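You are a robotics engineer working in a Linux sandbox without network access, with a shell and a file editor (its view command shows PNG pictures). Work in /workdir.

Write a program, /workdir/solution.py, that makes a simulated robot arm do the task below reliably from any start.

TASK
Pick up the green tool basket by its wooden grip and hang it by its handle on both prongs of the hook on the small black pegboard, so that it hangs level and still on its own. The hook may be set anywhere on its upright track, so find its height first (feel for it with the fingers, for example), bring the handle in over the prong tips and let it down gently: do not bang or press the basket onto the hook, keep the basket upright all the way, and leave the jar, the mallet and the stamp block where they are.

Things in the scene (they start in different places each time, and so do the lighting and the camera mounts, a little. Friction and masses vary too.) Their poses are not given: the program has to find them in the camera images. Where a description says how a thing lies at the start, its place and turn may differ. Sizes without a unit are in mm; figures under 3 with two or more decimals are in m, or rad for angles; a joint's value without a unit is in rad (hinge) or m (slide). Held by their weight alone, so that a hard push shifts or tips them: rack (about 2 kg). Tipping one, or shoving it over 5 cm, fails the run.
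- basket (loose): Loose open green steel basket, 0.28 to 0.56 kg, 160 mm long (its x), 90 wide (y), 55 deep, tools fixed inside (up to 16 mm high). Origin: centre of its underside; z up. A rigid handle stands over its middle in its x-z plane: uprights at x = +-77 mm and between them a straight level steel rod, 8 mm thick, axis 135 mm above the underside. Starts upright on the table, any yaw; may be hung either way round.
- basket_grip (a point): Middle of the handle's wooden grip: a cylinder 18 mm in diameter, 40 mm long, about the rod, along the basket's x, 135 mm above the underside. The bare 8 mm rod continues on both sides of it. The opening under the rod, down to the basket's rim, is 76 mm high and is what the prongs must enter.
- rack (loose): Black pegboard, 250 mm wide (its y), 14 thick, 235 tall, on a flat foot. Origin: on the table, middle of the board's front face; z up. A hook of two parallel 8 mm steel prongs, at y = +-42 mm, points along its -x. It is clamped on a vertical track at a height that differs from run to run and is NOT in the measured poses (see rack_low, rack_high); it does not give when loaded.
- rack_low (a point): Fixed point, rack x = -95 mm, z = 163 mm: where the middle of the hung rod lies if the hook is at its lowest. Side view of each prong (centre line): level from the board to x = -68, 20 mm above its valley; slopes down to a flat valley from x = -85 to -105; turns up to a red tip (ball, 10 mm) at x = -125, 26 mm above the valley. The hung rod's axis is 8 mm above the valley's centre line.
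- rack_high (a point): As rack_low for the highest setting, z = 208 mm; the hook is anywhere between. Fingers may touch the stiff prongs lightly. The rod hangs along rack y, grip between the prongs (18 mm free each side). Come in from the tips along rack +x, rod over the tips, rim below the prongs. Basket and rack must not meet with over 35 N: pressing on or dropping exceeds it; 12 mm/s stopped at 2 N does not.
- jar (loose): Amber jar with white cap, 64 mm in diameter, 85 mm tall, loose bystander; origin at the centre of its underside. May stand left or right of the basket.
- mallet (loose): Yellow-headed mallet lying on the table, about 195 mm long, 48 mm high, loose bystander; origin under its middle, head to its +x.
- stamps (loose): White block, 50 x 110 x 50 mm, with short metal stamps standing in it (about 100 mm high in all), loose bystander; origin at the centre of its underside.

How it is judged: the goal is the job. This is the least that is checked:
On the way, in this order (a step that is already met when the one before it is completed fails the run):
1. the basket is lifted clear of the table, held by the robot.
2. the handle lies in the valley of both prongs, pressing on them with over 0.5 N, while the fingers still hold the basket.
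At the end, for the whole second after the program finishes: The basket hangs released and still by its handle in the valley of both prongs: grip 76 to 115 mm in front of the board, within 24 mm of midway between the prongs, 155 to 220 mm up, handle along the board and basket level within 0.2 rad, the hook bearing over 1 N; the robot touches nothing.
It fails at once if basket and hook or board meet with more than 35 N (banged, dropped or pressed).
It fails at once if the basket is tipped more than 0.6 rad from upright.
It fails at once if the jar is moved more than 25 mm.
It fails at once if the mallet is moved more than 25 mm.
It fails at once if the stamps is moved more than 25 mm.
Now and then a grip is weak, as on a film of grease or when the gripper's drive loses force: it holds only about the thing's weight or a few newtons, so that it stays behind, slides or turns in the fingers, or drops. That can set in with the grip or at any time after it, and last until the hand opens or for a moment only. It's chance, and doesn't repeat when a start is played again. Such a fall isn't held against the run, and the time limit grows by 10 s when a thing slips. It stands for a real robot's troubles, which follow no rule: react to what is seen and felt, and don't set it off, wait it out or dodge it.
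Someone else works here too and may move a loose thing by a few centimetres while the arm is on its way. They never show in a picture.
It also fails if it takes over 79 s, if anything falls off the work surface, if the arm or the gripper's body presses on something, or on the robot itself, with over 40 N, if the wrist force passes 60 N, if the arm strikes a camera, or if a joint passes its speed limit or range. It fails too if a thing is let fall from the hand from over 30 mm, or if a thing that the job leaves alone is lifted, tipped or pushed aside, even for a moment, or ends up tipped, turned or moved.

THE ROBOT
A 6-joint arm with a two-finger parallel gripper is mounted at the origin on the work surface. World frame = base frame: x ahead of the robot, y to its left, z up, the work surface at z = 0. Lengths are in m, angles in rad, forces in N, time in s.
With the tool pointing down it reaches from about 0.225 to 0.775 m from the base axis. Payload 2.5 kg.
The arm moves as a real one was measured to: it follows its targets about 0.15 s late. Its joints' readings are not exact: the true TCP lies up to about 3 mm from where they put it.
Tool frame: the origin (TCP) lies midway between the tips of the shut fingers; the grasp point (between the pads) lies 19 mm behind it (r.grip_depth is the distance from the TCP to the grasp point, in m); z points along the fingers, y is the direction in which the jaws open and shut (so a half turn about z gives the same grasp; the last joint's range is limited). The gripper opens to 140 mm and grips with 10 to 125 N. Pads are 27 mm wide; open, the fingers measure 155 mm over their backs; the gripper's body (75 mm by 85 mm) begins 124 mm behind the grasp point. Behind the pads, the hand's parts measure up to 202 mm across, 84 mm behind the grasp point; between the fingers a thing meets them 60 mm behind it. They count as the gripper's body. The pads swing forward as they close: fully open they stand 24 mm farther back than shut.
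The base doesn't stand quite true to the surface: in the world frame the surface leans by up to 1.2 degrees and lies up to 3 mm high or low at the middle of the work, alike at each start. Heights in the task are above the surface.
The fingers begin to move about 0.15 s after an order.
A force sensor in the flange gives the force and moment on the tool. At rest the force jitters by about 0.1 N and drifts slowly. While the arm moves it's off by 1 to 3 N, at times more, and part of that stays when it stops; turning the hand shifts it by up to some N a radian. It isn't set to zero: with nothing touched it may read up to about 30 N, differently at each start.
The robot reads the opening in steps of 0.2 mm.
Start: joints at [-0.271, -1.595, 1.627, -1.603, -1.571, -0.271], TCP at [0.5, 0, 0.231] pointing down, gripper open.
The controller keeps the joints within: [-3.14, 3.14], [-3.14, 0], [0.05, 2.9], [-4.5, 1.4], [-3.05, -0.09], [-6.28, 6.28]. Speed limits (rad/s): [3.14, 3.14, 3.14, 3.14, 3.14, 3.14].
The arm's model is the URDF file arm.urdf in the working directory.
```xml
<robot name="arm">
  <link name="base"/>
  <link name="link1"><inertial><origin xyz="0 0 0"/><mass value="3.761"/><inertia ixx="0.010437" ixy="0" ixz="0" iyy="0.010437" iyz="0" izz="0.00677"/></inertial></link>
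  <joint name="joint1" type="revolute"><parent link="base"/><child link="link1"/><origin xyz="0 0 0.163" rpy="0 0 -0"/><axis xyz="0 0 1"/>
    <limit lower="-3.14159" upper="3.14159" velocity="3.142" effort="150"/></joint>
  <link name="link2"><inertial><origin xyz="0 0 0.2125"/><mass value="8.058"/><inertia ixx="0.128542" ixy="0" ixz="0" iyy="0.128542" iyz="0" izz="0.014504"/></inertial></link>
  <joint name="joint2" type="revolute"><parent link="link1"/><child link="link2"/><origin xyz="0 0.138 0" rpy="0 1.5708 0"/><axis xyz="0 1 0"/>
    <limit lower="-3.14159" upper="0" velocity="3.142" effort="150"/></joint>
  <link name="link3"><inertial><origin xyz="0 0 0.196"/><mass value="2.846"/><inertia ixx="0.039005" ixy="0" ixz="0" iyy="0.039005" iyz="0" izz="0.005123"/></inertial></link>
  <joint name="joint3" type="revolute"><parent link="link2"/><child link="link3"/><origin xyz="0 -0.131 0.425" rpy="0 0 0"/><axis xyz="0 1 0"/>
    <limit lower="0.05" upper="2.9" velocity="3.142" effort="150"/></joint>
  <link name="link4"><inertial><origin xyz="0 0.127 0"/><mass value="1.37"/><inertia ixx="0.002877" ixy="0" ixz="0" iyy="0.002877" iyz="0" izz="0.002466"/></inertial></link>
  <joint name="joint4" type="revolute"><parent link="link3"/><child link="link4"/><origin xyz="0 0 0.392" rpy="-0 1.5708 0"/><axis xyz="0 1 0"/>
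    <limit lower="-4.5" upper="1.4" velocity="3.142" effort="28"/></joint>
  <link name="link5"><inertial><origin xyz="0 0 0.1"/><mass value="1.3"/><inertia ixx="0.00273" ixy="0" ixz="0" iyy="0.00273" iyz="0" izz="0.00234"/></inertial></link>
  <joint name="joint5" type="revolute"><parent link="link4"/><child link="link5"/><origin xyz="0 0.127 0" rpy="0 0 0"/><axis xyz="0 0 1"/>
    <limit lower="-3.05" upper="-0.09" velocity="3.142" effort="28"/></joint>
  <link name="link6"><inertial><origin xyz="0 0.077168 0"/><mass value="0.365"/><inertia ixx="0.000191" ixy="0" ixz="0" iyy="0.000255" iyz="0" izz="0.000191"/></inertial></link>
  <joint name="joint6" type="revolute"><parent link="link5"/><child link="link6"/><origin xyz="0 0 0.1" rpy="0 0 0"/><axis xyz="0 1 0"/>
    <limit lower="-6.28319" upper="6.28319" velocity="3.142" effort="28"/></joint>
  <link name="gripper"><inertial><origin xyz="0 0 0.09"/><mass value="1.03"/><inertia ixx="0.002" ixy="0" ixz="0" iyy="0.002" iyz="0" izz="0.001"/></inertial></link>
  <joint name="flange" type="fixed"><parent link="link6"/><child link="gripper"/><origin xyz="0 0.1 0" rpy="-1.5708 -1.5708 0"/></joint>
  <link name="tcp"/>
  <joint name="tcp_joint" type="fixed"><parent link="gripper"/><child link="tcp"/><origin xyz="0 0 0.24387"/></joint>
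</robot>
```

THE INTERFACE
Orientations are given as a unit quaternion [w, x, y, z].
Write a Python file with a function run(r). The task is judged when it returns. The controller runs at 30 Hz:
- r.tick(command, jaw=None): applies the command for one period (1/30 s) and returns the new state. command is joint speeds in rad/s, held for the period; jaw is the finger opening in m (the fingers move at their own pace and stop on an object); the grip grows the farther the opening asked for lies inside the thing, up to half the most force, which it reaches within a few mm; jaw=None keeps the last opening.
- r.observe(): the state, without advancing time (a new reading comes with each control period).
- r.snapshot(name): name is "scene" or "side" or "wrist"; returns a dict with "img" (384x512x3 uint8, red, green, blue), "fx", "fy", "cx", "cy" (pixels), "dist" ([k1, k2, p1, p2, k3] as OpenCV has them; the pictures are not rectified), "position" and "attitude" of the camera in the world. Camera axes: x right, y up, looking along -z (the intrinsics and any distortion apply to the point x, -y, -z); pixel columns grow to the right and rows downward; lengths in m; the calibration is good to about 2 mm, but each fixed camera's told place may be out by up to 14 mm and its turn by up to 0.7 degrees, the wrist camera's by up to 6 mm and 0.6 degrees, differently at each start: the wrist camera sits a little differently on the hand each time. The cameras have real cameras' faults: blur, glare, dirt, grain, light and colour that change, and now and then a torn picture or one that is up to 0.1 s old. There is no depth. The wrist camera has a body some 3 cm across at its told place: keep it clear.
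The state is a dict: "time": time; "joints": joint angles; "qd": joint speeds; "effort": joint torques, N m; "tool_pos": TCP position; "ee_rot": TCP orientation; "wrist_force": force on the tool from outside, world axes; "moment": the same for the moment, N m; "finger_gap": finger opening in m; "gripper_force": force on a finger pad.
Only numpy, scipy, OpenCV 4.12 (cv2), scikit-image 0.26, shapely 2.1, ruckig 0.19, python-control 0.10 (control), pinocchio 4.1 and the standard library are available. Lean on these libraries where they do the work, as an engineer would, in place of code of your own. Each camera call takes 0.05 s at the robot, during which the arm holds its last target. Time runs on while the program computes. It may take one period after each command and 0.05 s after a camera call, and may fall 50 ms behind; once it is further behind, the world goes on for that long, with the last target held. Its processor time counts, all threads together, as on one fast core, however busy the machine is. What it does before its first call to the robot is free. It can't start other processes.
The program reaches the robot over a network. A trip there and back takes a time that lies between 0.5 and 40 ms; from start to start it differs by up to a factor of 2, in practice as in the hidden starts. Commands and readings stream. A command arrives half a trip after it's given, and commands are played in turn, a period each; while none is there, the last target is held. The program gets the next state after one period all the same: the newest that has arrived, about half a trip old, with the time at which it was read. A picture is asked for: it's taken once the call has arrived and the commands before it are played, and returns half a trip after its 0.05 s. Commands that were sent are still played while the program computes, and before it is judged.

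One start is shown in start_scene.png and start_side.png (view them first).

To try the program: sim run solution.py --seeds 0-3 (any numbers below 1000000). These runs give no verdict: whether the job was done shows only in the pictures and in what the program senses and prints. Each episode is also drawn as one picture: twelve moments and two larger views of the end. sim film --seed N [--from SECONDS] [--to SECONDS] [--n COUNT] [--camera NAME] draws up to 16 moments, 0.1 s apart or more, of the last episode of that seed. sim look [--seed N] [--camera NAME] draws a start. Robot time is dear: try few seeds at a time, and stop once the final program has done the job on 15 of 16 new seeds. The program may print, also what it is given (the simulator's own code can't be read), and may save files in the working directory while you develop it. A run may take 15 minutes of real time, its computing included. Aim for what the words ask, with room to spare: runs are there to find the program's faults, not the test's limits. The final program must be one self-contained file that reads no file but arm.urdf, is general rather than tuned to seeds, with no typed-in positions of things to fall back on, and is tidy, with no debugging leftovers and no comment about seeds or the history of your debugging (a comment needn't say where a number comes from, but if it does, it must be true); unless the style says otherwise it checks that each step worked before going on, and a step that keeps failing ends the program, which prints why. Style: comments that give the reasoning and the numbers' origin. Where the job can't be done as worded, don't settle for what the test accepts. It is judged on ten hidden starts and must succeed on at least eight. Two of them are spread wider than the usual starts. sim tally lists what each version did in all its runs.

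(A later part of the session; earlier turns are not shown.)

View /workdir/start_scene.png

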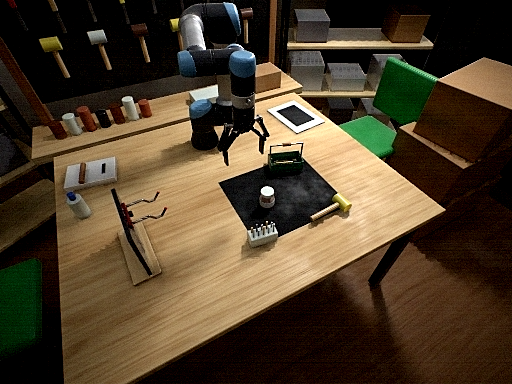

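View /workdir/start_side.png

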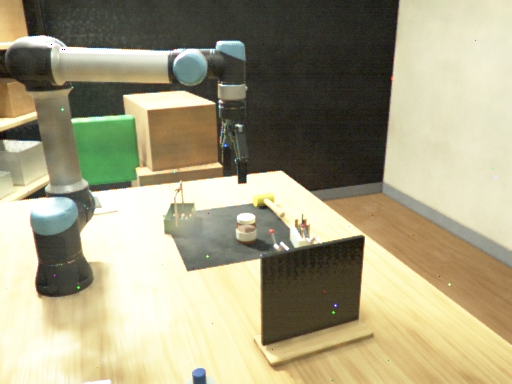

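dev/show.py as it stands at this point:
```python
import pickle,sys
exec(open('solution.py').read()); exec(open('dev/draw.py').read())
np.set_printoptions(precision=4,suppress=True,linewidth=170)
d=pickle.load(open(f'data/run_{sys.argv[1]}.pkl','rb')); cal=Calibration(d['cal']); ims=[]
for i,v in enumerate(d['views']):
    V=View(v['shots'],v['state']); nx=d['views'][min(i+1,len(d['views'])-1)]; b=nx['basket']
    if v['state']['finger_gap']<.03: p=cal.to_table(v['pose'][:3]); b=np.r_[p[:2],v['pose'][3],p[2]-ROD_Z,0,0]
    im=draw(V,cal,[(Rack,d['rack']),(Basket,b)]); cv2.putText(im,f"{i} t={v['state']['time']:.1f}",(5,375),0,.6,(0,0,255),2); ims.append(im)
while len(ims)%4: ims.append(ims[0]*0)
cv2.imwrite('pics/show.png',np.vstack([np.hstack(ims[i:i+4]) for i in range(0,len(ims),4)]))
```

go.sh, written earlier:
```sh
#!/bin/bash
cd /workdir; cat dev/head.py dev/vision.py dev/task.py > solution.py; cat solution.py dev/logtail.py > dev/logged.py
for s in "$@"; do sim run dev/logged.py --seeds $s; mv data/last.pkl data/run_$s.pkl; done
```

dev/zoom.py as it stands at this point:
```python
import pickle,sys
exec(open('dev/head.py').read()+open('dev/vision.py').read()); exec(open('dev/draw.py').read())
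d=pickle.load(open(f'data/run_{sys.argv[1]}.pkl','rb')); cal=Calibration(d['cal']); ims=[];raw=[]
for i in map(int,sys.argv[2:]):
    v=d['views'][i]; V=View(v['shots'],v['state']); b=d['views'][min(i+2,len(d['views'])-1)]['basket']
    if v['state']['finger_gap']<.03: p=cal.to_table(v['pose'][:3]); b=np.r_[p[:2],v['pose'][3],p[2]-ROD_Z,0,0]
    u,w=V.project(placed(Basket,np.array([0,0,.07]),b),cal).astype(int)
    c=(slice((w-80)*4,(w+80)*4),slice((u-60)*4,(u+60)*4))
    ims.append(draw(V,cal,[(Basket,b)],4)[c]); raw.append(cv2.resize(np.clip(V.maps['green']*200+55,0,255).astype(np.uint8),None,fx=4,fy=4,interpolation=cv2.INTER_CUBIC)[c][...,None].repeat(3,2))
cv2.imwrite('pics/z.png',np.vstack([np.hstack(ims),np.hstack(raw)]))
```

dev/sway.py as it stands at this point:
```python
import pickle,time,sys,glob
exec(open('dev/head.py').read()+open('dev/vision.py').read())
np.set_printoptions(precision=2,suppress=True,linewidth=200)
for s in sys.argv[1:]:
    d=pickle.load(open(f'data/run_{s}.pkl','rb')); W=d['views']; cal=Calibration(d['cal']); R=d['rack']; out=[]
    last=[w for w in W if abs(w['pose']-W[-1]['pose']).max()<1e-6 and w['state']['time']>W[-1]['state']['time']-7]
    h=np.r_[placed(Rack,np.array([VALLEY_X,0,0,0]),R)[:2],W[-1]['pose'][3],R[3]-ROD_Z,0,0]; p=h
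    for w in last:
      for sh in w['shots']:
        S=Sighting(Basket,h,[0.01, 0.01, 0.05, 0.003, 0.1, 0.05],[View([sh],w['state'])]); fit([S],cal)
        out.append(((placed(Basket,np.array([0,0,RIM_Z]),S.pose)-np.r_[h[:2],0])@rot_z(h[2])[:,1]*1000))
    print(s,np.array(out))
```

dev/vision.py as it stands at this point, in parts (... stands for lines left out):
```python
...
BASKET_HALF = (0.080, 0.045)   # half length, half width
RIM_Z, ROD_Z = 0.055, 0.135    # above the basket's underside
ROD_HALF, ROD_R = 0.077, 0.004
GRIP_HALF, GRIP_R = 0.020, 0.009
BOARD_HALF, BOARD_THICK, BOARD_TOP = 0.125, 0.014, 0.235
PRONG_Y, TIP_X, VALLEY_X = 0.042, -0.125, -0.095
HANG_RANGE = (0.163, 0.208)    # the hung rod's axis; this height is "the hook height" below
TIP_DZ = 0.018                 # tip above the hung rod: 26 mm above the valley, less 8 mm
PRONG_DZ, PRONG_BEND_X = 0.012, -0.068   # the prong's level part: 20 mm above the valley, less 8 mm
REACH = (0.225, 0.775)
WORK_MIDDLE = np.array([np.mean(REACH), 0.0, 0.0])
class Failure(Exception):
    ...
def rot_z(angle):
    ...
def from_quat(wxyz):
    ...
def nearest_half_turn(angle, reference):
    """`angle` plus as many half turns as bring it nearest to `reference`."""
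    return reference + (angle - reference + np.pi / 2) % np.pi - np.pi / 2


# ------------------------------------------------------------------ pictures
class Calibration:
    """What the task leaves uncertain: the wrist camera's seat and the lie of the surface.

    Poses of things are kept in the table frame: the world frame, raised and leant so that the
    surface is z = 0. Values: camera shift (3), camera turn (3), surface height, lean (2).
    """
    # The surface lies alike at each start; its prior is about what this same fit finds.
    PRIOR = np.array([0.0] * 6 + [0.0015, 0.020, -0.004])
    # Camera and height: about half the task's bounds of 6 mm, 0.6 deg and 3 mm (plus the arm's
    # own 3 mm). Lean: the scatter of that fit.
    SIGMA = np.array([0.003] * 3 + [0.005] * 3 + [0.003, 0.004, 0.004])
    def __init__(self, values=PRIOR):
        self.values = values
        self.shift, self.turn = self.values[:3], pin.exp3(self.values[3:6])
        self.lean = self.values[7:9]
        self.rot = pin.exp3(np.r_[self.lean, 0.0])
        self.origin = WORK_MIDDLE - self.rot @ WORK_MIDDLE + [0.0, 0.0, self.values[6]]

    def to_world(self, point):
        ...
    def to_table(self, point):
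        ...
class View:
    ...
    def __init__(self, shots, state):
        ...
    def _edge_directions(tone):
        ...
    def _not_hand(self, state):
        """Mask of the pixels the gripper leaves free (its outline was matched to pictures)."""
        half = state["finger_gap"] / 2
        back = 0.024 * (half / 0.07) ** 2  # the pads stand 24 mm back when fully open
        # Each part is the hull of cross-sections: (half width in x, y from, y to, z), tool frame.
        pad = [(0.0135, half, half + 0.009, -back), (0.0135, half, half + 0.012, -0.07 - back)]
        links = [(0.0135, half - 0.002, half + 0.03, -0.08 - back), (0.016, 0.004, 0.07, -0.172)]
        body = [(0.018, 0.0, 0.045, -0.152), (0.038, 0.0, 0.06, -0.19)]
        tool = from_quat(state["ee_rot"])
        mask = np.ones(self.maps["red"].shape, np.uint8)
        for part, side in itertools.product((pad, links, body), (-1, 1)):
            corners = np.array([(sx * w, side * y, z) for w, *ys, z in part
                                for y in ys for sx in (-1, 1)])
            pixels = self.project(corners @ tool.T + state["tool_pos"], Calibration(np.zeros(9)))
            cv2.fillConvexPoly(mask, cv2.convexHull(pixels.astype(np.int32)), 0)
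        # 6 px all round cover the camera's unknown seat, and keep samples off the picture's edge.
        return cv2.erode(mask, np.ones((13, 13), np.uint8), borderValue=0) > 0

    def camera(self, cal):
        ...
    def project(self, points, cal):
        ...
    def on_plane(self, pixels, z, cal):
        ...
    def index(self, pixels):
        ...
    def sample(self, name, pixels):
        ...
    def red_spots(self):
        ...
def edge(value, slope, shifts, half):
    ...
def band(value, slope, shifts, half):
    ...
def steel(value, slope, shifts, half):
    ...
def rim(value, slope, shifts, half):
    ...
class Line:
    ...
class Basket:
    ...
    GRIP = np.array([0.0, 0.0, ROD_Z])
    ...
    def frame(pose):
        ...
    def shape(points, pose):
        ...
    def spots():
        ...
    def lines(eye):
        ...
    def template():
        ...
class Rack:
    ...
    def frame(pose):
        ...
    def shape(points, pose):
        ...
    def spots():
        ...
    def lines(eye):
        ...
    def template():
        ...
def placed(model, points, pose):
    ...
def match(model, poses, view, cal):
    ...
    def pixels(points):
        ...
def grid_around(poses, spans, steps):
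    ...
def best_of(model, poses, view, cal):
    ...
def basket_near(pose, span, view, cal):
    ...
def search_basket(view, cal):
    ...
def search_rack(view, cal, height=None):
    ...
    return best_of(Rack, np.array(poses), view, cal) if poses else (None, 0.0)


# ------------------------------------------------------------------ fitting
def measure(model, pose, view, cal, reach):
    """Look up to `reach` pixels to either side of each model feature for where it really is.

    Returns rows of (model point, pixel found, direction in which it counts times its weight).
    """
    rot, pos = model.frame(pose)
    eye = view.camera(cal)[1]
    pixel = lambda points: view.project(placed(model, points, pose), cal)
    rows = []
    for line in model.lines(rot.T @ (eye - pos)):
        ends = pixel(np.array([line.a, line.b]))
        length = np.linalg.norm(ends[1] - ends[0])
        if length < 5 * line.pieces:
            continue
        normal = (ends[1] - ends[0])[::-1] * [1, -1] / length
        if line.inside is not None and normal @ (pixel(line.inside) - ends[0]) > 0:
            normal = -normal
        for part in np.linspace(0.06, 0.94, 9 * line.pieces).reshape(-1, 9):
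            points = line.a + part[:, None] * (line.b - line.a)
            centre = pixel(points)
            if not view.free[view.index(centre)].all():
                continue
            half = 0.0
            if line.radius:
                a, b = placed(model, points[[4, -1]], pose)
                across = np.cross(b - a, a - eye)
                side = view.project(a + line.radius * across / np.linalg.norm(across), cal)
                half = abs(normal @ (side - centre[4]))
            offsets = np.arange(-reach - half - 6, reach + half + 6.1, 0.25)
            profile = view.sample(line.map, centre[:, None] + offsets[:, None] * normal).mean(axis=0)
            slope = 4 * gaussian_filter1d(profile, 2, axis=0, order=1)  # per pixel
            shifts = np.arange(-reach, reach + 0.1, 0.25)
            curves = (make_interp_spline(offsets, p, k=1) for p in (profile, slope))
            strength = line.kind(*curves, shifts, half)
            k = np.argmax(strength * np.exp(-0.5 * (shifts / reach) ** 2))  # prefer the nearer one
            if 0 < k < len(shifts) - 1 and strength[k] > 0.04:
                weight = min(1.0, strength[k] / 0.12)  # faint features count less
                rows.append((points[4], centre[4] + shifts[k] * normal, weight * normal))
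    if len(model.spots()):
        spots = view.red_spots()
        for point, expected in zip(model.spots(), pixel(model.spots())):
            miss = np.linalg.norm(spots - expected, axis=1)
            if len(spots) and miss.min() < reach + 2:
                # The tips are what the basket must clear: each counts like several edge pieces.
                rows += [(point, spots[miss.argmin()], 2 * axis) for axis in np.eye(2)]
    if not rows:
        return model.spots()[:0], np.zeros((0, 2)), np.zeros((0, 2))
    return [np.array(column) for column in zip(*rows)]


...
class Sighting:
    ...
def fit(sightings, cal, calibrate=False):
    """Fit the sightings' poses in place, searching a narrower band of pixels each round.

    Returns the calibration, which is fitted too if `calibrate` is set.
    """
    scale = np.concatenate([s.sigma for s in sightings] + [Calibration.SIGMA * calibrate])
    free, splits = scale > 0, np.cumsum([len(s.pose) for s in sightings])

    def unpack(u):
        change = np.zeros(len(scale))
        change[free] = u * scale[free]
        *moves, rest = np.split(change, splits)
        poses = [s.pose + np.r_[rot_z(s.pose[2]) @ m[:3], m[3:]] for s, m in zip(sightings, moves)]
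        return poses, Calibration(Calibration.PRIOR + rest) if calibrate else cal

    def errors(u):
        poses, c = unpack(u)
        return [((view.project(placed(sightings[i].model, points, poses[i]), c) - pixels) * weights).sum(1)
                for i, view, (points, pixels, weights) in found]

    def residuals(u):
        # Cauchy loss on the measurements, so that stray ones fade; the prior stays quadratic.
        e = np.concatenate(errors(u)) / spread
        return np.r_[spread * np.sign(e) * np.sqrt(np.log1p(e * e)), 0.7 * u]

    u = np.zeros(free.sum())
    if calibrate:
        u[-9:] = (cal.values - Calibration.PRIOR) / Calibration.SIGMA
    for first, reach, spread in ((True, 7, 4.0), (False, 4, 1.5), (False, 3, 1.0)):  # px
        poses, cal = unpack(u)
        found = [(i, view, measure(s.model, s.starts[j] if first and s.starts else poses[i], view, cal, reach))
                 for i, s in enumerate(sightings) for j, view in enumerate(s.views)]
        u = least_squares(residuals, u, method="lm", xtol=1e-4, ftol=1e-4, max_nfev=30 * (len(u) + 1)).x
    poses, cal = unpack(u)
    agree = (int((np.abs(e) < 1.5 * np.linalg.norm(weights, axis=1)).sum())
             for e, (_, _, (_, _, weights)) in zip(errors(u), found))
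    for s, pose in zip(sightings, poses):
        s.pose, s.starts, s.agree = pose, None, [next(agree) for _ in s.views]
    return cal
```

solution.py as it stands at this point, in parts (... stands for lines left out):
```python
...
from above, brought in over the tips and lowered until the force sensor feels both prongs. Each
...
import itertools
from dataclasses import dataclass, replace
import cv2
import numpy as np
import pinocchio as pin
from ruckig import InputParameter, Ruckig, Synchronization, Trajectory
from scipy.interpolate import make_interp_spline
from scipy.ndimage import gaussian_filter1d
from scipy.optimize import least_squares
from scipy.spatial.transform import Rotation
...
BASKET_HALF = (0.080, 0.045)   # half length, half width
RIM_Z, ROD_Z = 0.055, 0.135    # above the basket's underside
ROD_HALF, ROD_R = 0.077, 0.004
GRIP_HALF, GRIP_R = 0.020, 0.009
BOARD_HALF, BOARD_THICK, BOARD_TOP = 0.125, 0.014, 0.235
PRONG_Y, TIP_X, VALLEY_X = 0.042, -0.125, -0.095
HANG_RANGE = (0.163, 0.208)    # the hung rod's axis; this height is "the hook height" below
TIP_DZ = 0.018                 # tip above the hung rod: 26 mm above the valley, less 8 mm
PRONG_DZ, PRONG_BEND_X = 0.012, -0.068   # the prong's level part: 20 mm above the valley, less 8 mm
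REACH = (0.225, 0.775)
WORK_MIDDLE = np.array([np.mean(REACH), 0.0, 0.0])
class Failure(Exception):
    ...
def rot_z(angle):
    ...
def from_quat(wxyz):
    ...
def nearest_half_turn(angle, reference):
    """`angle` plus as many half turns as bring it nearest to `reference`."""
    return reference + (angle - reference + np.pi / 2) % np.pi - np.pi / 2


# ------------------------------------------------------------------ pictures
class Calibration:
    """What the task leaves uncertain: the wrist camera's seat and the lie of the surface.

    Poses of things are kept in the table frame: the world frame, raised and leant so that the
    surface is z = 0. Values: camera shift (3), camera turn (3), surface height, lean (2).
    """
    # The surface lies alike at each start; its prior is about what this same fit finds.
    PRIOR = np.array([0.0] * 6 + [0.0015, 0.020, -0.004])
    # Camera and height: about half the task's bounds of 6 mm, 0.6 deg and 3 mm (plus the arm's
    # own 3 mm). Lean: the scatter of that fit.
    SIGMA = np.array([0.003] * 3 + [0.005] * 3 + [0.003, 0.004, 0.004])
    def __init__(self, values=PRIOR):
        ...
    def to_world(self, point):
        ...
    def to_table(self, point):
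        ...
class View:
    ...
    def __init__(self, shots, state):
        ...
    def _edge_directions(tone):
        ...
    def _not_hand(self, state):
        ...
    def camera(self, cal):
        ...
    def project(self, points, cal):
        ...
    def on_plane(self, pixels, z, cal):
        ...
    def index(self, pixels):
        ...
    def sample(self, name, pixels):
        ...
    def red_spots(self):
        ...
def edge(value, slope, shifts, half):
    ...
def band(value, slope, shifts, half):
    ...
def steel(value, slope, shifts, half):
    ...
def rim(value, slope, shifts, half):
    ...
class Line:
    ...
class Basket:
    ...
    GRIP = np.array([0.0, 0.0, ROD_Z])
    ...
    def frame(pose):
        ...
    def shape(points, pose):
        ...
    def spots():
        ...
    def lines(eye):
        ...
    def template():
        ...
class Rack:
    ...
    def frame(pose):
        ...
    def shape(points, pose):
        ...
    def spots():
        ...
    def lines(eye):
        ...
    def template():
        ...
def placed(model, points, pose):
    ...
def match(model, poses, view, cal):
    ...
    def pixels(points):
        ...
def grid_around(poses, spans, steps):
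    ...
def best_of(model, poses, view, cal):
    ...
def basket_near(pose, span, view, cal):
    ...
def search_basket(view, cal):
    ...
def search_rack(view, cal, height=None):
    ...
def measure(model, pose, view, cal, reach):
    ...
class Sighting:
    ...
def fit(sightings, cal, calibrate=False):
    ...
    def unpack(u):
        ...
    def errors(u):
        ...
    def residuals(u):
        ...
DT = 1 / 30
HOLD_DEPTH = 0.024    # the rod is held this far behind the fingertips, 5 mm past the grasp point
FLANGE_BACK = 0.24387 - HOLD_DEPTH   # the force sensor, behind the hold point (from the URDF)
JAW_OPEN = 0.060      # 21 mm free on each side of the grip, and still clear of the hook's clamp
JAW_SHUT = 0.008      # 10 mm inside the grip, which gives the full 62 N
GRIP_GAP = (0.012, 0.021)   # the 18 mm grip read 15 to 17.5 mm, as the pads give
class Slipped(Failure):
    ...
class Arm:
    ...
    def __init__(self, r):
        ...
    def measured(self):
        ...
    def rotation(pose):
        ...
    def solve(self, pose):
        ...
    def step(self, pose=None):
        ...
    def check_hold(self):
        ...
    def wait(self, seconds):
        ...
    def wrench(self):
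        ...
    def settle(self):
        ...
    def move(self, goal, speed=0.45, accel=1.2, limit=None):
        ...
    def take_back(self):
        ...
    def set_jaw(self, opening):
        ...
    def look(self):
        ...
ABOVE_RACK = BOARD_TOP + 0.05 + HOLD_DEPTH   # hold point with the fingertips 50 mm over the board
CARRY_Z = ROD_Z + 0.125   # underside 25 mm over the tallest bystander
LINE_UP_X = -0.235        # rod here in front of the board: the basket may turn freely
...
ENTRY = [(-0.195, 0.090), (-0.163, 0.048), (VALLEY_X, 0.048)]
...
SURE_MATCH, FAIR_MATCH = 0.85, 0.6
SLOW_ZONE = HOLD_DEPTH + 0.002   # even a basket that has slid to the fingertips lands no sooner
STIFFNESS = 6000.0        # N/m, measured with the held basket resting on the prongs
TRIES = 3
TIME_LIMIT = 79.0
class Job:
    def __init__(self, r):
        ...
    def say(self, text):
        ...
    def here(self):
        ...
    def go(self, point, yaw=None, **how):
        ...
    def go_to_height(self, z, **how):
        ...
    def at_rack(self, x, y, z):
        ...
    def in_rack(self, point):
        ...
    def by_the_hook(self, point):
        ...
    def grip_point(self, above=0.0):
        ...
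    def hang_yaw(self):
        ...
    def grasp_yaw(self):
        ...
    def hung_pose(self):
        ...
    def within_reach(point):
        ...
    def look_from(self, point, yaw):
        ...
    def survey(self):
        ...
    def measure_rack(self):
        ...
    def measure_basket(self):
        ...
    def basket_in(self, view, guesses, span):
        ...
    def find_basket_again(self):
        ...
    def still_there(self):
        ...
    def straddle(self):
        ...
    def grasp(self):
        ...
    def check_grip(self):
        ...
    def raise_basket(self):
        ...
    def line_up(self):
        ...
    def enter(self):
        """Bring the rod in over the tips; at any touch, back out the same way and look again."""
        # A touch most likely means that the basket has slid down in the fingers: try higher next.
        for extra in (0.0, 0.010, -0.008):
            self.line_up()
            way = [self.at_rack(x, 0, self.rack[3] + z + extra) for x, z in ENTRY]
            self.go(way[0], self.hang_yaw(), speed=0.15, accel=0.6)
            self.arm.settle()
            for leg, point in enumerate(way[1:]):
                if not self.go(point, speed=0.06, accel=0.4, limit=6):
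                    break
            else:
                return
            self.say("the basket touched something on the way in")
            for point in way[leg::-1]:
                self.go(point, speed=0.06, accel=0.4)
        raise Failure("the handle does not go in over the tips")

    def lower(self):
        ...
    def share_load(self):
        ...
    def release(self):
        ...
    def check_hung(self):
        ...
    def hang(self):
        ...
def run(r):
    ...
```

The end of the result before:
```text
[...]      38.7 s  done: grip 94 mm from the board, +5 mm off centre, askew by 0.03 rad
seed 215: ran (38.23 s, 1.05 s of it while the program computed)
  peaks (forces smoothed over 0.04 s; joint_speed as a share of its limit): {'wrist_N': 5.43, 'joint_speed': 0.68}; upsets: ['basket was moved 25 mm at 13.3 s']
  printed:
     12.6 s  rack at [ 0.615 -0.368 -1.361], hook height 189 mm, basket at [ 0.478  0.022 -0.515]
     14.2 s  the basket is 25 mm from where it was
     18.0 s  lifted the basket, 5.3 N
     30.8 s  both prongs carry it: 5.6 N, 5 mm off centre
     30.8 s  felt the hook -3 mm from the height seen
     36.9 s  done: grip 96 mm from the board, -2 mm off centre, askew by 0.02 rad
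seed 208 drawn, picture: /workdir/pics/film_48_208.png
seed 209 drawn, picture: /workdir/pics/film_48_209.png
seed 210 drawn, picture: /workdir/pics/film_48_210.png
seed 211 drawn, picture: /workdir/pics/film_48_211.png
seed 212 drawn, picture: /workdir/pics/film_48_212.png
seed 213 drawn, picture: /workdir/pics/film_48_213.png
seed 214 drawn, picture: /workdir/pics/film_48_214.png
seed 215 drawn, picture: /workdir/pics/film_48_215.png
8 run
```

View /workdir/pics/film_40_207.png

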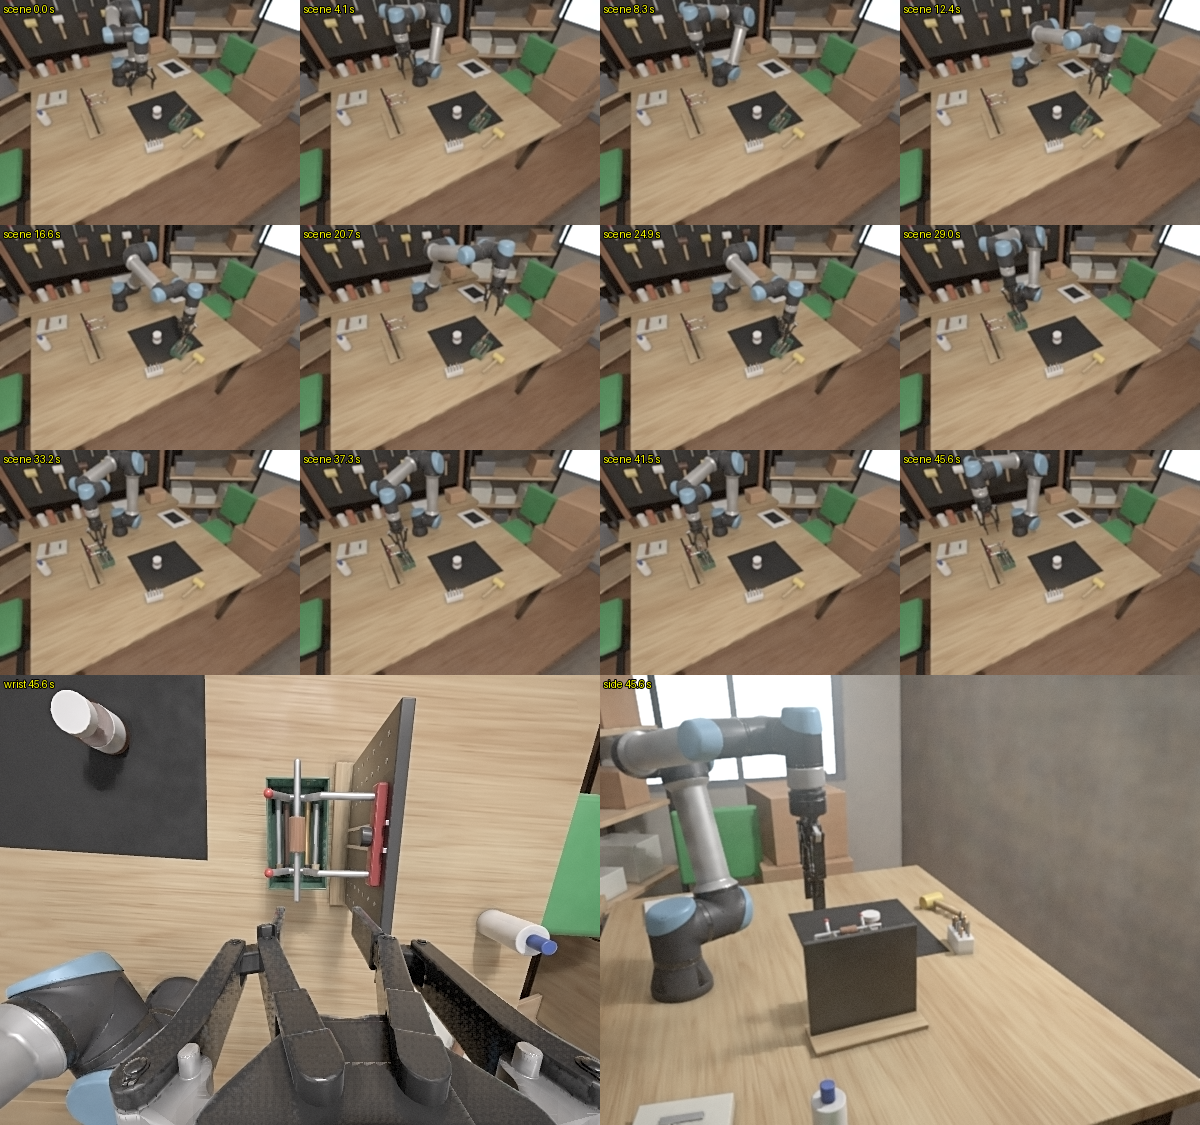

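```bash
cd /workdir; cp solution.py dev/v_16of16.py; dev/go.sh 214 213; export OMP_NUM_THREADS=1; python3 dev/show.py 214; python3 dev/sway.py 213; python3 dev/t4.py 214
```

View /workdir/pics/show.png

```text
seed 214: ran (39.43 s, 1.2 s of it while the program computed)
  peaks (forces smoothed over 0.04 s; joint_speed as a share of its limit): {'wrist_N': 6.1, 'joint_speed': 0.72}; upsets: ['basket was moved 24 mm at 13.6 s']
  printed:
          [cal] [ -2.6   3.3  -5.4   0.7   1.6 -11.1  -4.5  15.8  -5.5] [[13, 11, 12, 11], [13, 16]] 0.1962
     12.7 s  rack at [ 0.371 -0.361 -1.333], hook height 196 mm, basket at [ 0.44   0.187 -1.406]
     14.4 s  the basket is 27 mm from where it was
     18.2 s  lifted the basket, 6.0 N
     32.0 s  both prongs carry it: 5.7 N, 1 mm off centre
     32.0 s  felt the hook -11 mm from the height seen
     38.1 s  done: grip 94 mm from the board, +5 mm off centre, askew by 0.02 rad
          [minagree] 5 [minscore] 0.69 [shift] [[21.0, 16.7], [0.6, 0.3], [-1.1, -0.1]] [weak ticks] 1
          [guards] {20: 2.4, 10: 1.1, 6: 1.6, 4: 1.2, 2: 1.2}
seed 214 drawn, picture: /workdir/pics/film_49_214.png
1 run
seed 213: ran (37.31 s, 1.46 s of it while the program computed)
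  peaks (forces smoothed over 0.04 s; joint_speed as a share of its limit): {'wrist_N': 5.07, 'joint_speed': 0.68}
  printed:
          [cal] [ -0.8  -2.4   0.5  -6.3   0.8 -18.5   2.5  25.1  -4. ] [[15, 13, 18, 15], [15, 17]] 0.1825
     11.8 s  rack at [ 0.563 -0.331 -1.633], hook height 182 mm, basket at [ 0.498  0.318 -0.031]
     16.4 s  lifted the basket, 4.2 N
     29.6 s  both prongs carry it: 4.5 N, 4 mm off centre
     29.6 s  felt the hook +1 mm from the height seen
     36.0 s  done: grip 96 mm from the board, +1 mm off centre, askew by 0.04 rad
          [minagree] 11 [minscore] 0.8 [shift] [[-0.7, -0.9], [0.7, -1.1]] [weak ticks] 1
          [guards] {20: 2.7, 10: 0.8, 6: 1.4, 4: 1.2, 2: 1.0}
seed 213 drawn, picture: /workdir/pics/film_50_213.png
1 run
213 [-2.05 -0.95 -2.48 -2.09 -2.25 -2.08 -2.04 -2.05 -1.88 -1.91 -2.13 -1.94]
214 0.1962 [13, 11, 12, 11] [13, 16] [ -2.6   3.3  -5.4   0.7   1.6 -11.1  -4.5  15.8  -5.5] 0.2
      z 0.187 0.77 [12] [21.  16.6] -0.003
      z 0.187 0.85 [15] [0.6 0.2] -0.018
      z 0.133 0.85 [9] [ -1.1 -13.1] 0.029
      hung [17] [ 3.6 -3.5] [ 1.7 -5.4 18.9 24.9]
      hung [17] [ 3.3 -3.4] [ 0.5 -5.5 18.5 21.5]
      hung [17] [ 3.7 -3.4] [ 1.1 -5.2 17.8 26. ]
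      hung [17] [ 3.7 -3.4] [ 1.5 -5.1 18.1 25.3]
```

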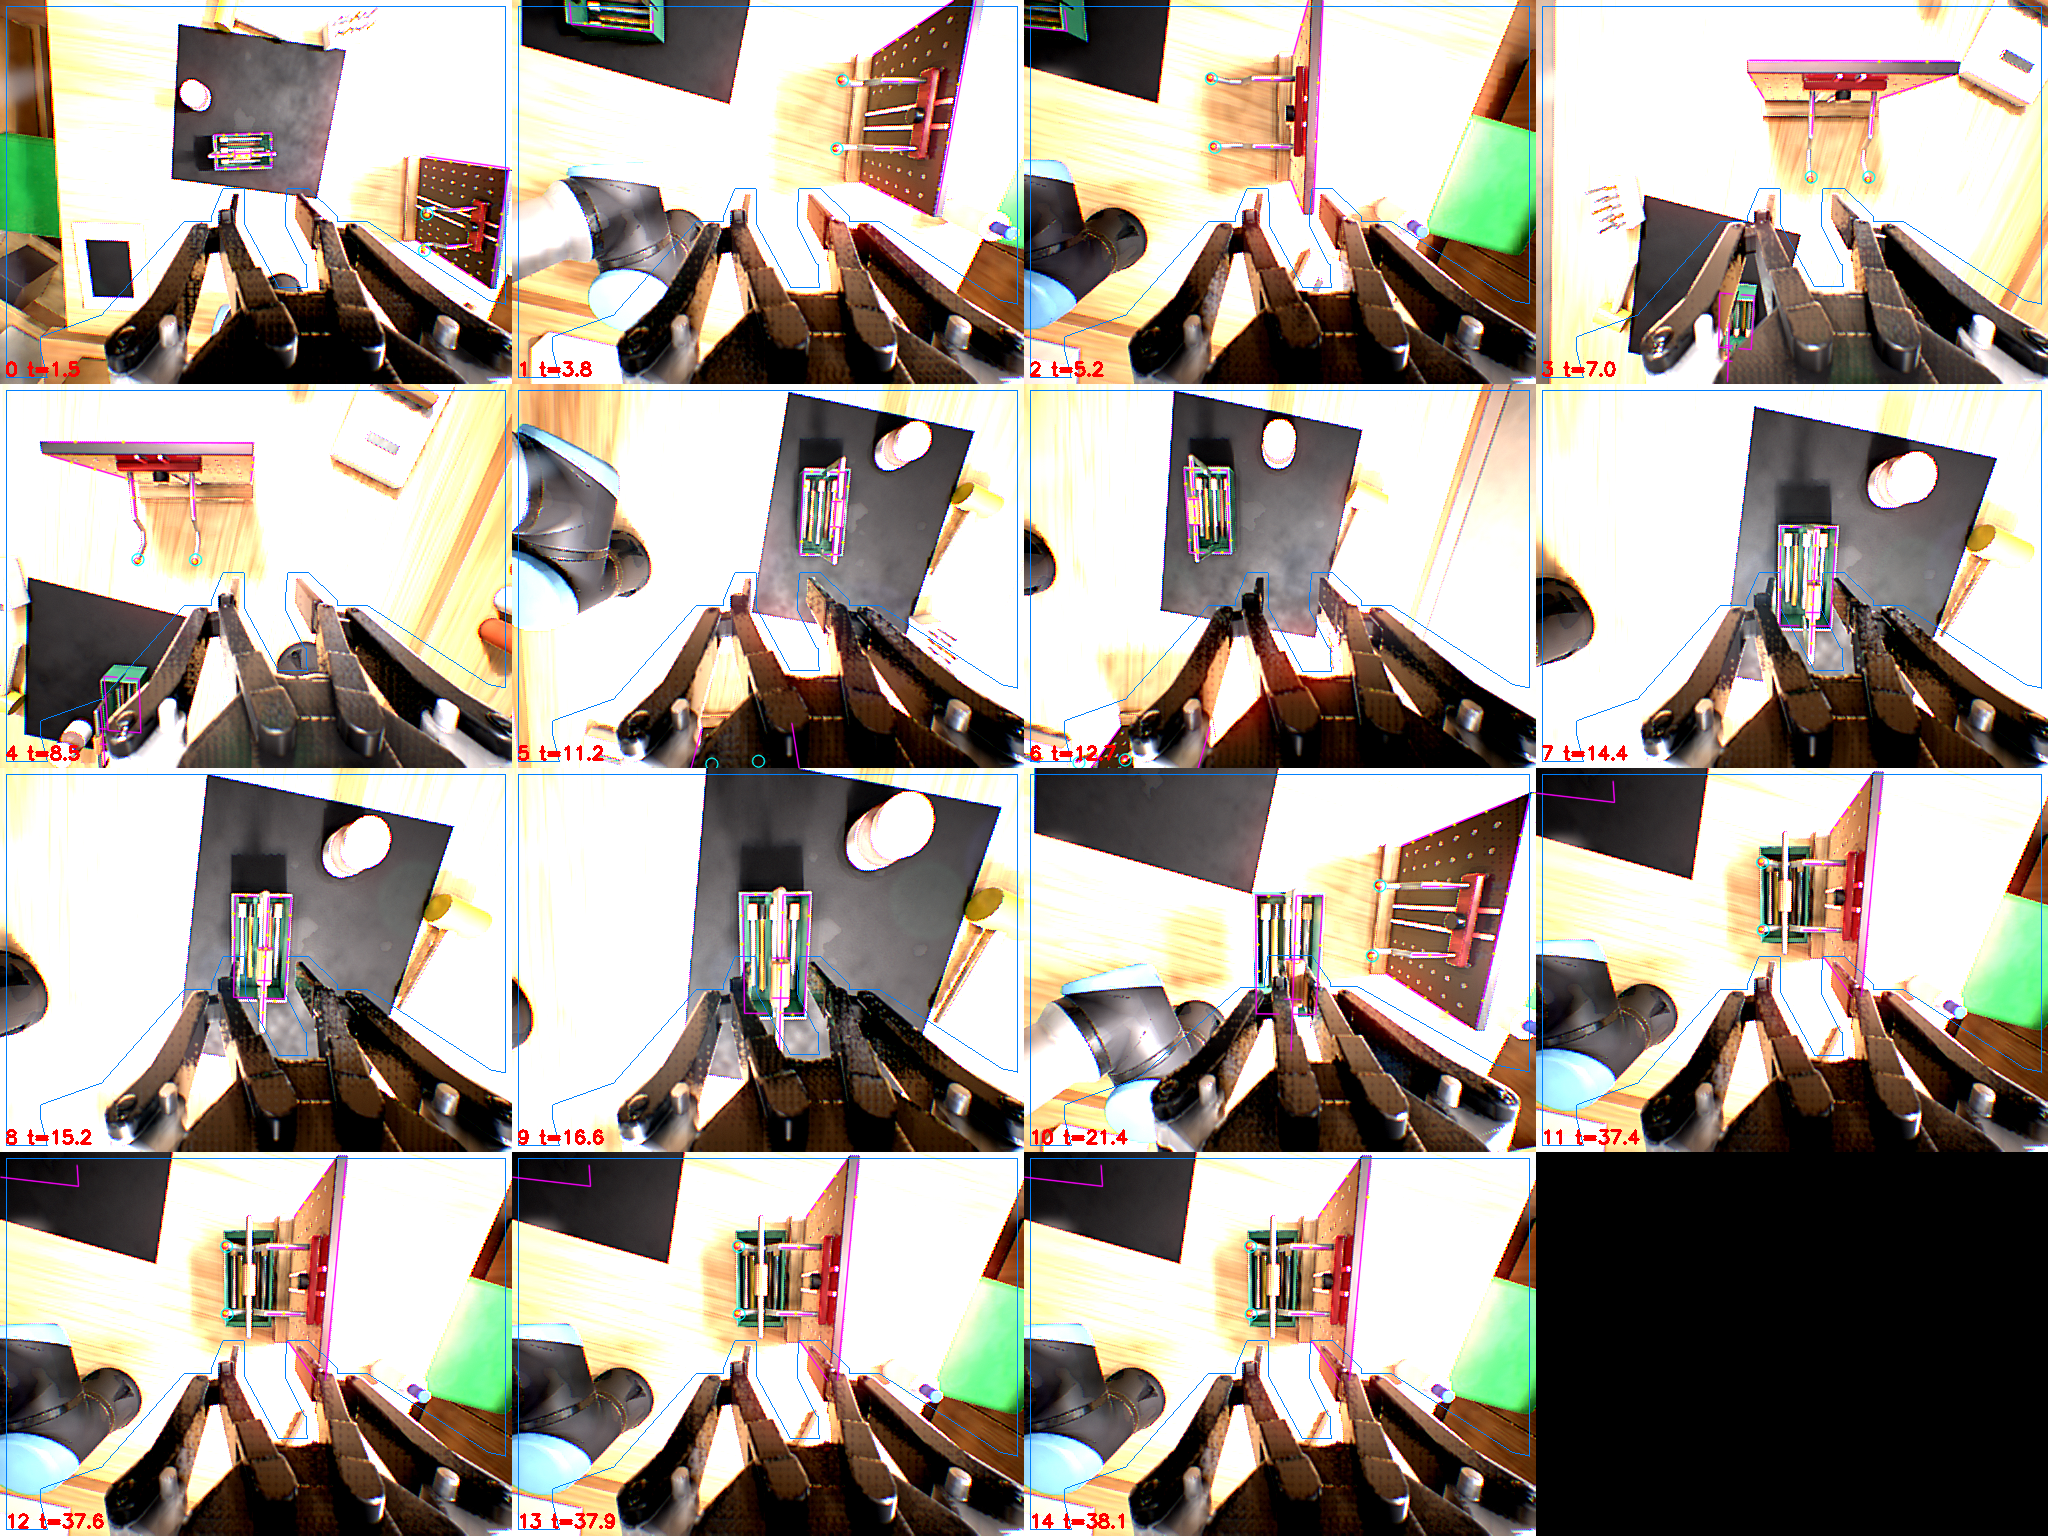

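```bash
cd /workdir; cat > dev/t7.py <<'E'
import pickle,sys
exec(open('dev/head.py').read()+open('dev/vision.py').read())
np.set_printoptions(precision=1,suppress=True,linewidth=200); E=[]
for s in (214,213,100,101,102,103,104,105,17,20,23,2,14,19):
    d=pickle.load(open(f'data/run_{s}.pkl','rb')); W=d['views']; T=d['ticks']
    n=sum(v['pose'][2]>.4 for v in W[:4]); V=[View(v['shots'],v['state']) for v in W[n:n+6]]; RV=V[:4]; BV=V[4:]; cal=Calibration()
    rk,sr=max([search_rack(v,cal) for v in RV],key=lambda f:f[1])
    R=Sighting(Rack,rk,[.02,.02,.1,.02],RV); cal=fit([R],cal,True)
    f=[basket_near(W[n+4]['basket'],.06,v,cal) for v in BV]; st=[np.r_[p[:2],nearest_half_turn(p[2],f[0][0][2]),p[3:]] for p,_ in f]
    B=Sighting(Basket,np.mean(st,0),[.02,.02,.1,0,0,0],BV,st); cal=fit([R,B],cal,True)
    shut=[p for st_,p,j in T if j==.008]; g,t=shut[0],shut[-1]
    est=lambda p,z:cal.to_world(np.r_[cal.to_table(p[:3])[:2],z])[2]
    e=(t[2]-g[2])-(est(t,R.pose[3])-est(g,ROD_Z)); E.append(e*1000)
    print(s,f'felt {e*1000:+.1f}  h {R.pose[3]:.4f}',R.agree,B.agree,cal.values[:9]*1000,cal.values[9:])
print(np.mean(E),np.std(E))
E
export OMP_NUM_THREADS=1; python3 dev/t7.py | cut -c1-22 | tr '\n' '|'; echo; python3 - <<'E'
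def rep(a,b):
    global s
    assert s.count(a)==1,a
    s=s.replace(a,b)
s=open('dev/vision.py').read()
rep('''the wrist camera's seat and the lie of the surface.
''','''the wrist camera's seat, the lie of the surface, the glare.
''')
rep('''surface height, lean (2).
''','''surface height, lean (2), and
    the pixels that the bright table eats off the black board's outline, as if it were farther away.
''')
rep("0.020, -0.004])","0.020, -0.004, 0.0])")
rep("0.003, 0.004, 0.004])","0.003, 0.004, 0.004, 1.0])")
rep("self.lean = self.values[7:9]","self.lean, self.glare = self.values[7:9], self.values[9]")
rep("Calibration(np.zeros(9))","Calibration(np.zeros(10))")
rep("u[-9:] =","u[-len(cal.values):] =")
rep('''    Returns rows of (model point, pixel found, direction in which it counts times its weight).''','''    Returns columns: model point, pixel found, direction in which it counts times its weight, and
    that weight again if glare shifts it.''')
rep("shifts[k] * normal, weight * normal))","shifts[k] * normal, weight * normal,\n                             weight * (line.map == \"dark\")))")
rep("2 * axis) for axis","2 * axis, 0.0) for axis")
rep("np.zeros((0, 2)), np.zeros((0, 2))\n","np.zeros((0, 2)), np.zeros((0, 2)), np.zeros(0)\n")
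rep(''' * weights).sum(1)
                for i, view, (points, pixels, weights) in found]''',''' * weights).sum(1)
                - c.glare * glared for i, view, (points, pixels, weights, glared) in found]''')
rep("(_, _, (_, _, weights))","(_, _, (_, _, weights, _))")
open('dev/vision.py','w').write(s)
E
python3 dev/t7.py
```

```text
214 felt -10.5  h 0.19|213 felt +0.6  h 0.182|100 felt -1.1  h 0.209|101 felt -1.6  h 0.179|102 felt -2.4  h 0.196|103 felt -1.4  h 0.203|104 felt -3.6  h 0.183|105 felt -3.2  h 0.183|17 felt -2.4  h 0.1751|20 felt -1.3  h 0.1851|23 felt +4.3  h 0.1938|2 felt -3.3  h 0.1920 |14 felt -3.9  h 0.1947|19 felt -6.6  h 0.1806|-2.6022046577534494 3.|
214 felt +5.3  h 0.1809 [13, 11, 13, 13] [16, 17] [ -1.7   1.5   2.1   1.9  -1.7 -15.    3.2  17.2  -4.5] [1.2]
213 felt +1.5  h 0.1803 [18, 13, 18, 16] [16, 17] [ -2.3  -1.9   1.5  -4.    4.8 -17.1   3.4  23.2  -7.2] [0.8]
100 felt -0.2  h 0.2076 [18, 14, 14, 18] [20, 20] [ -1.1  -2.8   1.2   1.7   3.1 -15.5   3.3  22.4  -4.7] [0.8]
101 felt -0.3  h 0.1770 [18, 17, 17, 18] [17, 19] [-1.  -2.   1.8  2.7  0.5 -4.7  3.7 22.  -4.2] [0.8]
102 felt -1.2  h 0.1946 [18, 16, 18, 18] [19, 17] [-0.1  2.4 -0.7 -2.6 -0.3 -7.8  0.3 21.  -6. ] [0.7]
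103 felt -0.4  h 0.2020 [16, 10, 15, 18] [18, 19] [ -3.6  -2.5   0.4   1.3   2.  -12.    2.5  21.1  -4.3] [0.9]
104 felt -1.6  h 0.1810 [18, 18, 17, 18] [20, 18] [  0.8  -2.8   1.1  -1.7  -0.8 -11.4   3.2  20.6  -4.7] [1.1]
105 felt -1.3  h 0.1820 [18, 16, 18, 16] [18, 18] [-5.2  1.1  1.7 -0.8 -0.2 -4.2  2.9 23.2 -6.7] [0.8]
17 felt -1.6  h 0.1735 [18, 18, 16, 18] [17, 17] [  0.2   2.2   3.6  -2.7   0.4 -16.4   4.5  20.4  -5.8] [0.7]
20 felt -0.4  h 0.1835 [18, 17, 17, 18] [20, 17] [-0.2 -0.6  2.   1.3  1.9 -8.7  3.6 23.4 -3.6] [0.7]
23 felt +5.7  h 0.1915 [18, 13, 17, 17] [18, 16] [ -2.3  -1.9   3.4   2.6   3.2 -14.5   5.2  22.1  -5.5] [1.]
2 felt -1.8  h 0.1899 [18, 17, 18, 18] [19, 18] [ -2.9  -3.8   0.2   0.8   2.6 -14.5   2.5  18.3  -4.3] [0.7]
14 felt -2.3  h 0.1931 [18, 17, 18, 15] [20, 19] [ -1.5  -2.5   0.7  -1.3   3.  -11.4   2.8  19.5  -6.6] [0.6]
19 felt -3.6  h 0.1785 [18, 18, 18, 18] [13, 17] [  1.2  -1.    0.7  -3.6   5.7 -16.4   2.4  18.4  -7.3] [0.7]
-0.1666028712326057 2.5717973136241974
```

```bash
cd /workdir; python3 - <<'E'
def rep(a,b):
    global s
    assert s.count(a)==1,a
    s=s.replace(a,b)
s=open('dev/task.py').read()
rep('''                if not self.go(point, speed=0.06, accel=0.4, limit=6):''','''                # A few newtons this high up would tilt the rack; free motion read 1.6 N at most.
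                if not self.go(point, speed=0.06, accel=0.4, limit=3.5):''')
open('dev/task.py','w').write(s)
s=open('dev/vision.py').read()
rep("Lean: the scatter of that fit.","Lean and glare: a little over the scatter and the size that the fit shows.")
open('dev/vision.py','w').write(s)
E
cat dev/head.py dev/vision.py dev/task.py > solution.py; sed -n '/^class Calibration/,/def __init__/p' solution.py; sim run solution.py --seeds 300-307 | grep -v drawn;  sim run solution.py --seeds 308-315 | grep -v drawn
```

```text
class Calibration:
    """What the task leaves uncertain: the wrist camera's seat, the lie of the surface, the glare.

    Poses of things are kept in the table frame: the world frame, raised and leant so that the
    surface is z = 0. Values: camera shift (3), camera turn (3), surface height, lean (2), and
    the pixels that the bright table eats off the black board's outline, as if it were farther away.
    """
    # The surface lies alike at each start; its prior is about what this same fit finds.
    PRIOR = np.array([0.0] * 6 + [0.0015, 0.020, -0.004, 0.0])
    # Camera and height: about half the task's bounds of 6 mm, 0.6 deg and 3 mm (plus the arm's
    # own 3 mm). Lean and glare: a little over the scatter and the size that the fit shows.
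    SIGMA = np.array([0.003] * 3 + [0.005] * 3 + [0.003, 0.004, 0.004, 1.0])

    def __init__(self, values=PRIOR):
seed 300: ran (37.12 s, 1.31 s of it while the program computed)
  peaks (forces smoothed over 0.04 s; joint_speed as a share of its limit): {'wrist_N': 6.42, 'joint_speed': 0.65}; upsets: ['basket was moved 15 mm at 12.3 s']
  printed:
     11.4 s  rack at [ 0.634 -0.28  -1.721], hook height 197 mm, basket at [ 0.523  0.156 -0.396]
     13.0 s  the basket is 15 mm from where it was
     16.8 s  lifted the basket, 5.9 N
     29.3 s  both prongs carry it: 5.7 N, 1 mm off centre
     29.3 s  felt the hook -1 mm from the height seen
     35.8 s  done: grip 96 mm from the board, +1 mm off centre, askew by 0.02 rad
seed 301: ran (39.33 s, 1.57 s of it while the program computed)
  peaks (forces smoothed over 0.04 s; joint_speed as a share of its limit): {'wrist_N': 5.42, 'joint_speed': 0.68}; upsets: ['basket was moved 23 mm at 14.5 s']
  printed:
     13.5 s  rack at [ 0.57  -0.373 -1.315], hook height 203 mm, basket at [0.428 0.055 0.806]
     15.3 s  the basket is 22 mm from where it was
     19.3 s  lifted the basket, 5.4 N
     31.9 s  both prongs carry it: 5.6 N, 3 mm off centre
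     31.9 s  felt the hook -1 mm from the height seen
     38.0 s  done: grip 94 mm from the board, -1 mm off centre, askew by 0.02 rad
seed 302: ran (40.14 s, 1.39 s of it while the program computed)
  peaks (forces smoothed over 0.04 s; joint_speed as a share of its limit): {'wrist_N': 4.93, 'joint_speed': 0.68}; upsets: ['basket was moved 35 mm at 14.5 s']
  printed:
     13.7 s  rack at [ 0.49  -0.459 -1.538], hook height 172 mm, basket at [ 0.461  0.255 -1.241]
     15.3 s  the basket is 34 mm from where it was
     19.2 s  lifted the basket, 4.9 N
     32.1 s  both prongs carry it: 5.1 N, 9 mm off centre
     32.1 s  felt the hook +7 mm from the height seen
     38.8 s  done: grip 96 mm from the board, +0 mm off centre, askew by 0.05 rad
seed 303: ran (38.48 s, 1.05 s of it while the program computed)
  peaks (forces smoothed over 0.04 s; joint_speed as a share of its limit): {'wrist_N': 4.85, 'joint_speed': 0.67}
  printed:
     12.8 s  rack at [ 0.537 -0.39  -1.707], hook height 200 mm, basket at [ 0.496  0.07  -1.286]
     17.5 s  lifted the basket, 4.4 N
     30.4 s  both prongs carry it: 4.7 N, 4 mm off centre
     30.4 s  felt the hook +0 mm from the height seen
     37.2 s  done: grip 96 mm from the board, +2 mm off centre, askew by 0.02 rad
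seed 304: ran (37.59 s, 1.12 s of it while the program computed)
  peaks (forces smoothed over 0.04 s; joint_speed as a share of its limit): {'wrist_N': 6.33, 'joint_speed': 0.72}
  printed:
     11.2 s  rack at [ 0.462 -0.229 -1.494], hook height 172 mm, basket at [ 0.39   0.254 -1.187]
     15.9 s  lifted the basket, 5.5 N
     28.6 s  both prongs carry it: 5.7 N, 16 mm off centre
     28.6 s  felt the hook -0 mm from the height seen
     36.3 s  done: grip 96 mm from the board, +5 mm off centre, askew by 0.04 rad
seed 305: ran (46.03 s, 1.1 s of it while the program computed)
  peaks (forces smoothed over 0.04 s; joint_speed as a share of its limit): {'wrist_N': 7.02, 'joint_speed': 0.71}; upsets: ['basket was moved 32 mm at 0.5 s']
  printed:
     21.4 s  rack at [ 0.443 -0.277 -1.541], hook height 168 mm, basket at [0.503 0.083 0.1  ]
     26.1 s  lifted the basket, 3.9 N
     38.2 s  both prongs carry it: 4.1 N, 14 mm off centre
     38.2 s  felt the hook +2 mm from the height seen
     44.7 s  done: grip 95 mm from the board, +1 mm off centre, askew by 0.01 rad
seed 306: ran (36.82 s, 1.18 s of it while the program computed)
  peaks (forces smoothed over 0.04 s; joint_speed as a share of its limit): {'wrist_N': 6.74, 'joint_speed': 0.73}; upsets: ['basket was moved 31 mm at 0.5 s']
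  printed:
     11.6 s  rack at [ 0.441 -0.255 -1.355], hook height 207 mm, basket at [0.59  0.014 0.192]
     16.2 s  lifted the basket, 7.1 N
     29.3 s  both prongs carry it: 5.7 N, 14 mm off centre
     29.3 s  felt the hook -2 mm from the height seen
     35.5 s  done: grip 95 mm from the board, +1 mm off centre, askew by 0.02 rad
seed 307: ran (35.55 s, 0.92 s of it while the program computed)
  peaks (forces smoothed over 0.04 s; joint_speed as a share of its limit): {'wrist_N': 5.92, 'joint_speed': 0.68}
  printed:
     11.2 s  rack at [ 0.632 -0.308 -1.328], hook height 175 mm, basket at [ 0.584  0.057 -0.175]
     15.7 s  lifted the basket, 5.4 N
     27.7 s  both prongs carry it: 5.7 N, 4 mm off centre
     27.7 s  felt the hook +3 mm from the height seen
     34.2 s  done: grip 94 mm from the board, -1 mm off centre, askew by 0.04 rad
8 run
seed 308: ran (40.69 s, 1.43 s of it while the program computed)
  peaks (forces smoothed over 0.04 s; joint_speed as a share of its limit): {'wrist_N': 4.38, 'joint_speed': 0.67}; upsets: ['basket was moved 21 mm at 14.3 s']
  printed:
     13.5 s  rack at [ 0.584 -0.42  -1.568], hook height 175 mm, basket at [0.529 0.424 0.791]
     15.1 s  the basket is 22 mm from where it was
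     19.0 s  lifted the basket, 4.2 N
     33.0 s  both prongs carry it: 4.5 N, 4 mm off centre
     33.0 s  felt the hook -1 mm from the height seen
     39.4 s  done: grip 97 mm from the board, +3 mm off centre, askew by 0.02 rad
seed 309: ran (36.63 s, 1.28 s of it while the program computed)
  peaks (forces smoothed over 0.04 s; joint_speed as a share of its limit): {'wrist_N': 6.67, 'joint_speed': 0.74}
  printed:
     11.8 s  rack at [ 0.391 -0.298 -1.501], hook height 175 mm, basket at [0.562 0.195 0.429]
     16.5 s  lifted the basket, 6.2 N
     29.0 s  both prongs carry it: 5.8 N, 0 mm off centre
     29.0 s  felt the hook -1 mm from the height seen
     35.3 s  done: grip 95 mm from the board, +1 mm off centre, askew by 0.01 rad
seed 310: ran (38.03 s, 1.22 s of it while the program computed)
  peaks (forces smoothed over 0.04 s; joint_speed as a share of its limit): {'wrist_N': 5.04, 'joint_speed': 0.71}
  printed:
     13.5 s  rack at [ 0.469 -0.251 -1.461], hook height 174 mm, basket at [0.434 0.042 0.577]
     18.1 s  lifted the basket, 3.9 N
     30.4 s  both prongs carry it: 4.2 N, 0 mm off centre
     30.4 s  felt the hook +0 mm from the height seen
     36.7 s  done: grip 95 mm from the board, +2 mm off centre, askew by 0.02 rad
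seed 311: ran (36.72 s, 1.37 s of it while the program computed)
  peaks (forces smoothed over 0.04 s; joint_speed as a share of its limit): {'wrist_N': 6.6, 'joint_speed': 0.73}
  printed:
     12.0 s  rack at [ 0.405 -0.312 -1.451], hook height 170 mm, basket at [0.462 0.15  0.735]
     16.7 s  lifted the basket, 6.0 N
     29.0 s  both prongs carry it: 5.7 N, 11 mm off centre
     29.0 s  felt the hook -0 mm from the height seen
     35.4 s  done: grip 95 mm from the board, +1 mm off centre, askew by 0.02 rad
seed 312: ran (40.28 s, 1.35 s of it while the program computed)
  peaks (forces smoothed over 0.04 s; joint_speed as a share of its limit): {'wrist_N': 4.73, 'joint_speed': 0.67}; upsets: ['basket was moved 31 mm at 14.4 s']
  printed:
     13.4 s  rack at [ 0.521 -0.423 -1.857], hook height 189 mm, basket at [0.538 0.341 0.182]
     15.0 s  the basket is 32 mm from where it was
     19.0 s  lifted the basket, 4.9 N
     32.6 s  both prongs carry it: 5.1 N, 5 mm off centre
     32.6 s  felt the hook -1 mm from the height seen
     39.0 s  done: grip 96 mm from the board, +1 mm off centre, askew by 0.04 rad
seed 313: ran (38.2 s, 1.1 s of it while the program computed)
  peaks (forces smoothed over 0.04 s; joint_speed as a share of its limit): {'wrist_N': 4.57, 'joint_speed': 0.68}; upsets: ['basket was moved 16 mm at 0.5 s']
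  printed:
     13.3 s  rack at [ 0.538 -0.342 -1.63 ], hook height 191 mm, basket at [0.476 0.105 0.388]
     17.9 s  lifted the basket, 4.2 N
     30.6 s  both prongs carry it: 4.4 N, 17 mm off centre
     30.6 s  felt the hook -1 mm from the height seen
     36.9 s  done: grip 94 mm from the board, +1 mm off centre, askew by 0.02 rad
seed 314: ran (27.47 s, 0.93 s of it while the program computed)
  peaks (forces smoothed over 0.04 s; joint_speed as a share of its limit): {'wrist_N': 2.2, 'joint_speed': 0.67}
  printed:
     12.9 s  the views of the rack disagree ([18, 4, 13, 17] measurements fit)
     19.4 s  the views of the rack disagree ([18, 6, 15, 17] measurements fit)
     26.1 s  the views of the rack disagree ([18, 6, 15, 17] measurements fit)
     26.1 s  giving up: the rack could not be measured
seed 315: ran (37.08 s, 1.25 s of it while the program computed)
  peaks (forces smoothed over 0.04 s; joint_speed as a share of its limit): {'wrist_N': 6.29, 'joint_speed': 0.68}
  printed:
     11.6 s  rack at [ 0.616 -0.247 -1.428], hook height 208 mm, basket at [ 0.571  0.396 -1.068]
     16.2 s  lifted the basket, 5.5 N
     29.5 s  both prongs carry it: 5.7 N, 10 mm off centre
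     29.5 s  felt the hook -0 mm from the height seen
     35.8 s  done: grip 94 mm from the board, -2 mm off centre, askew by 0.03 rad
8 run
```

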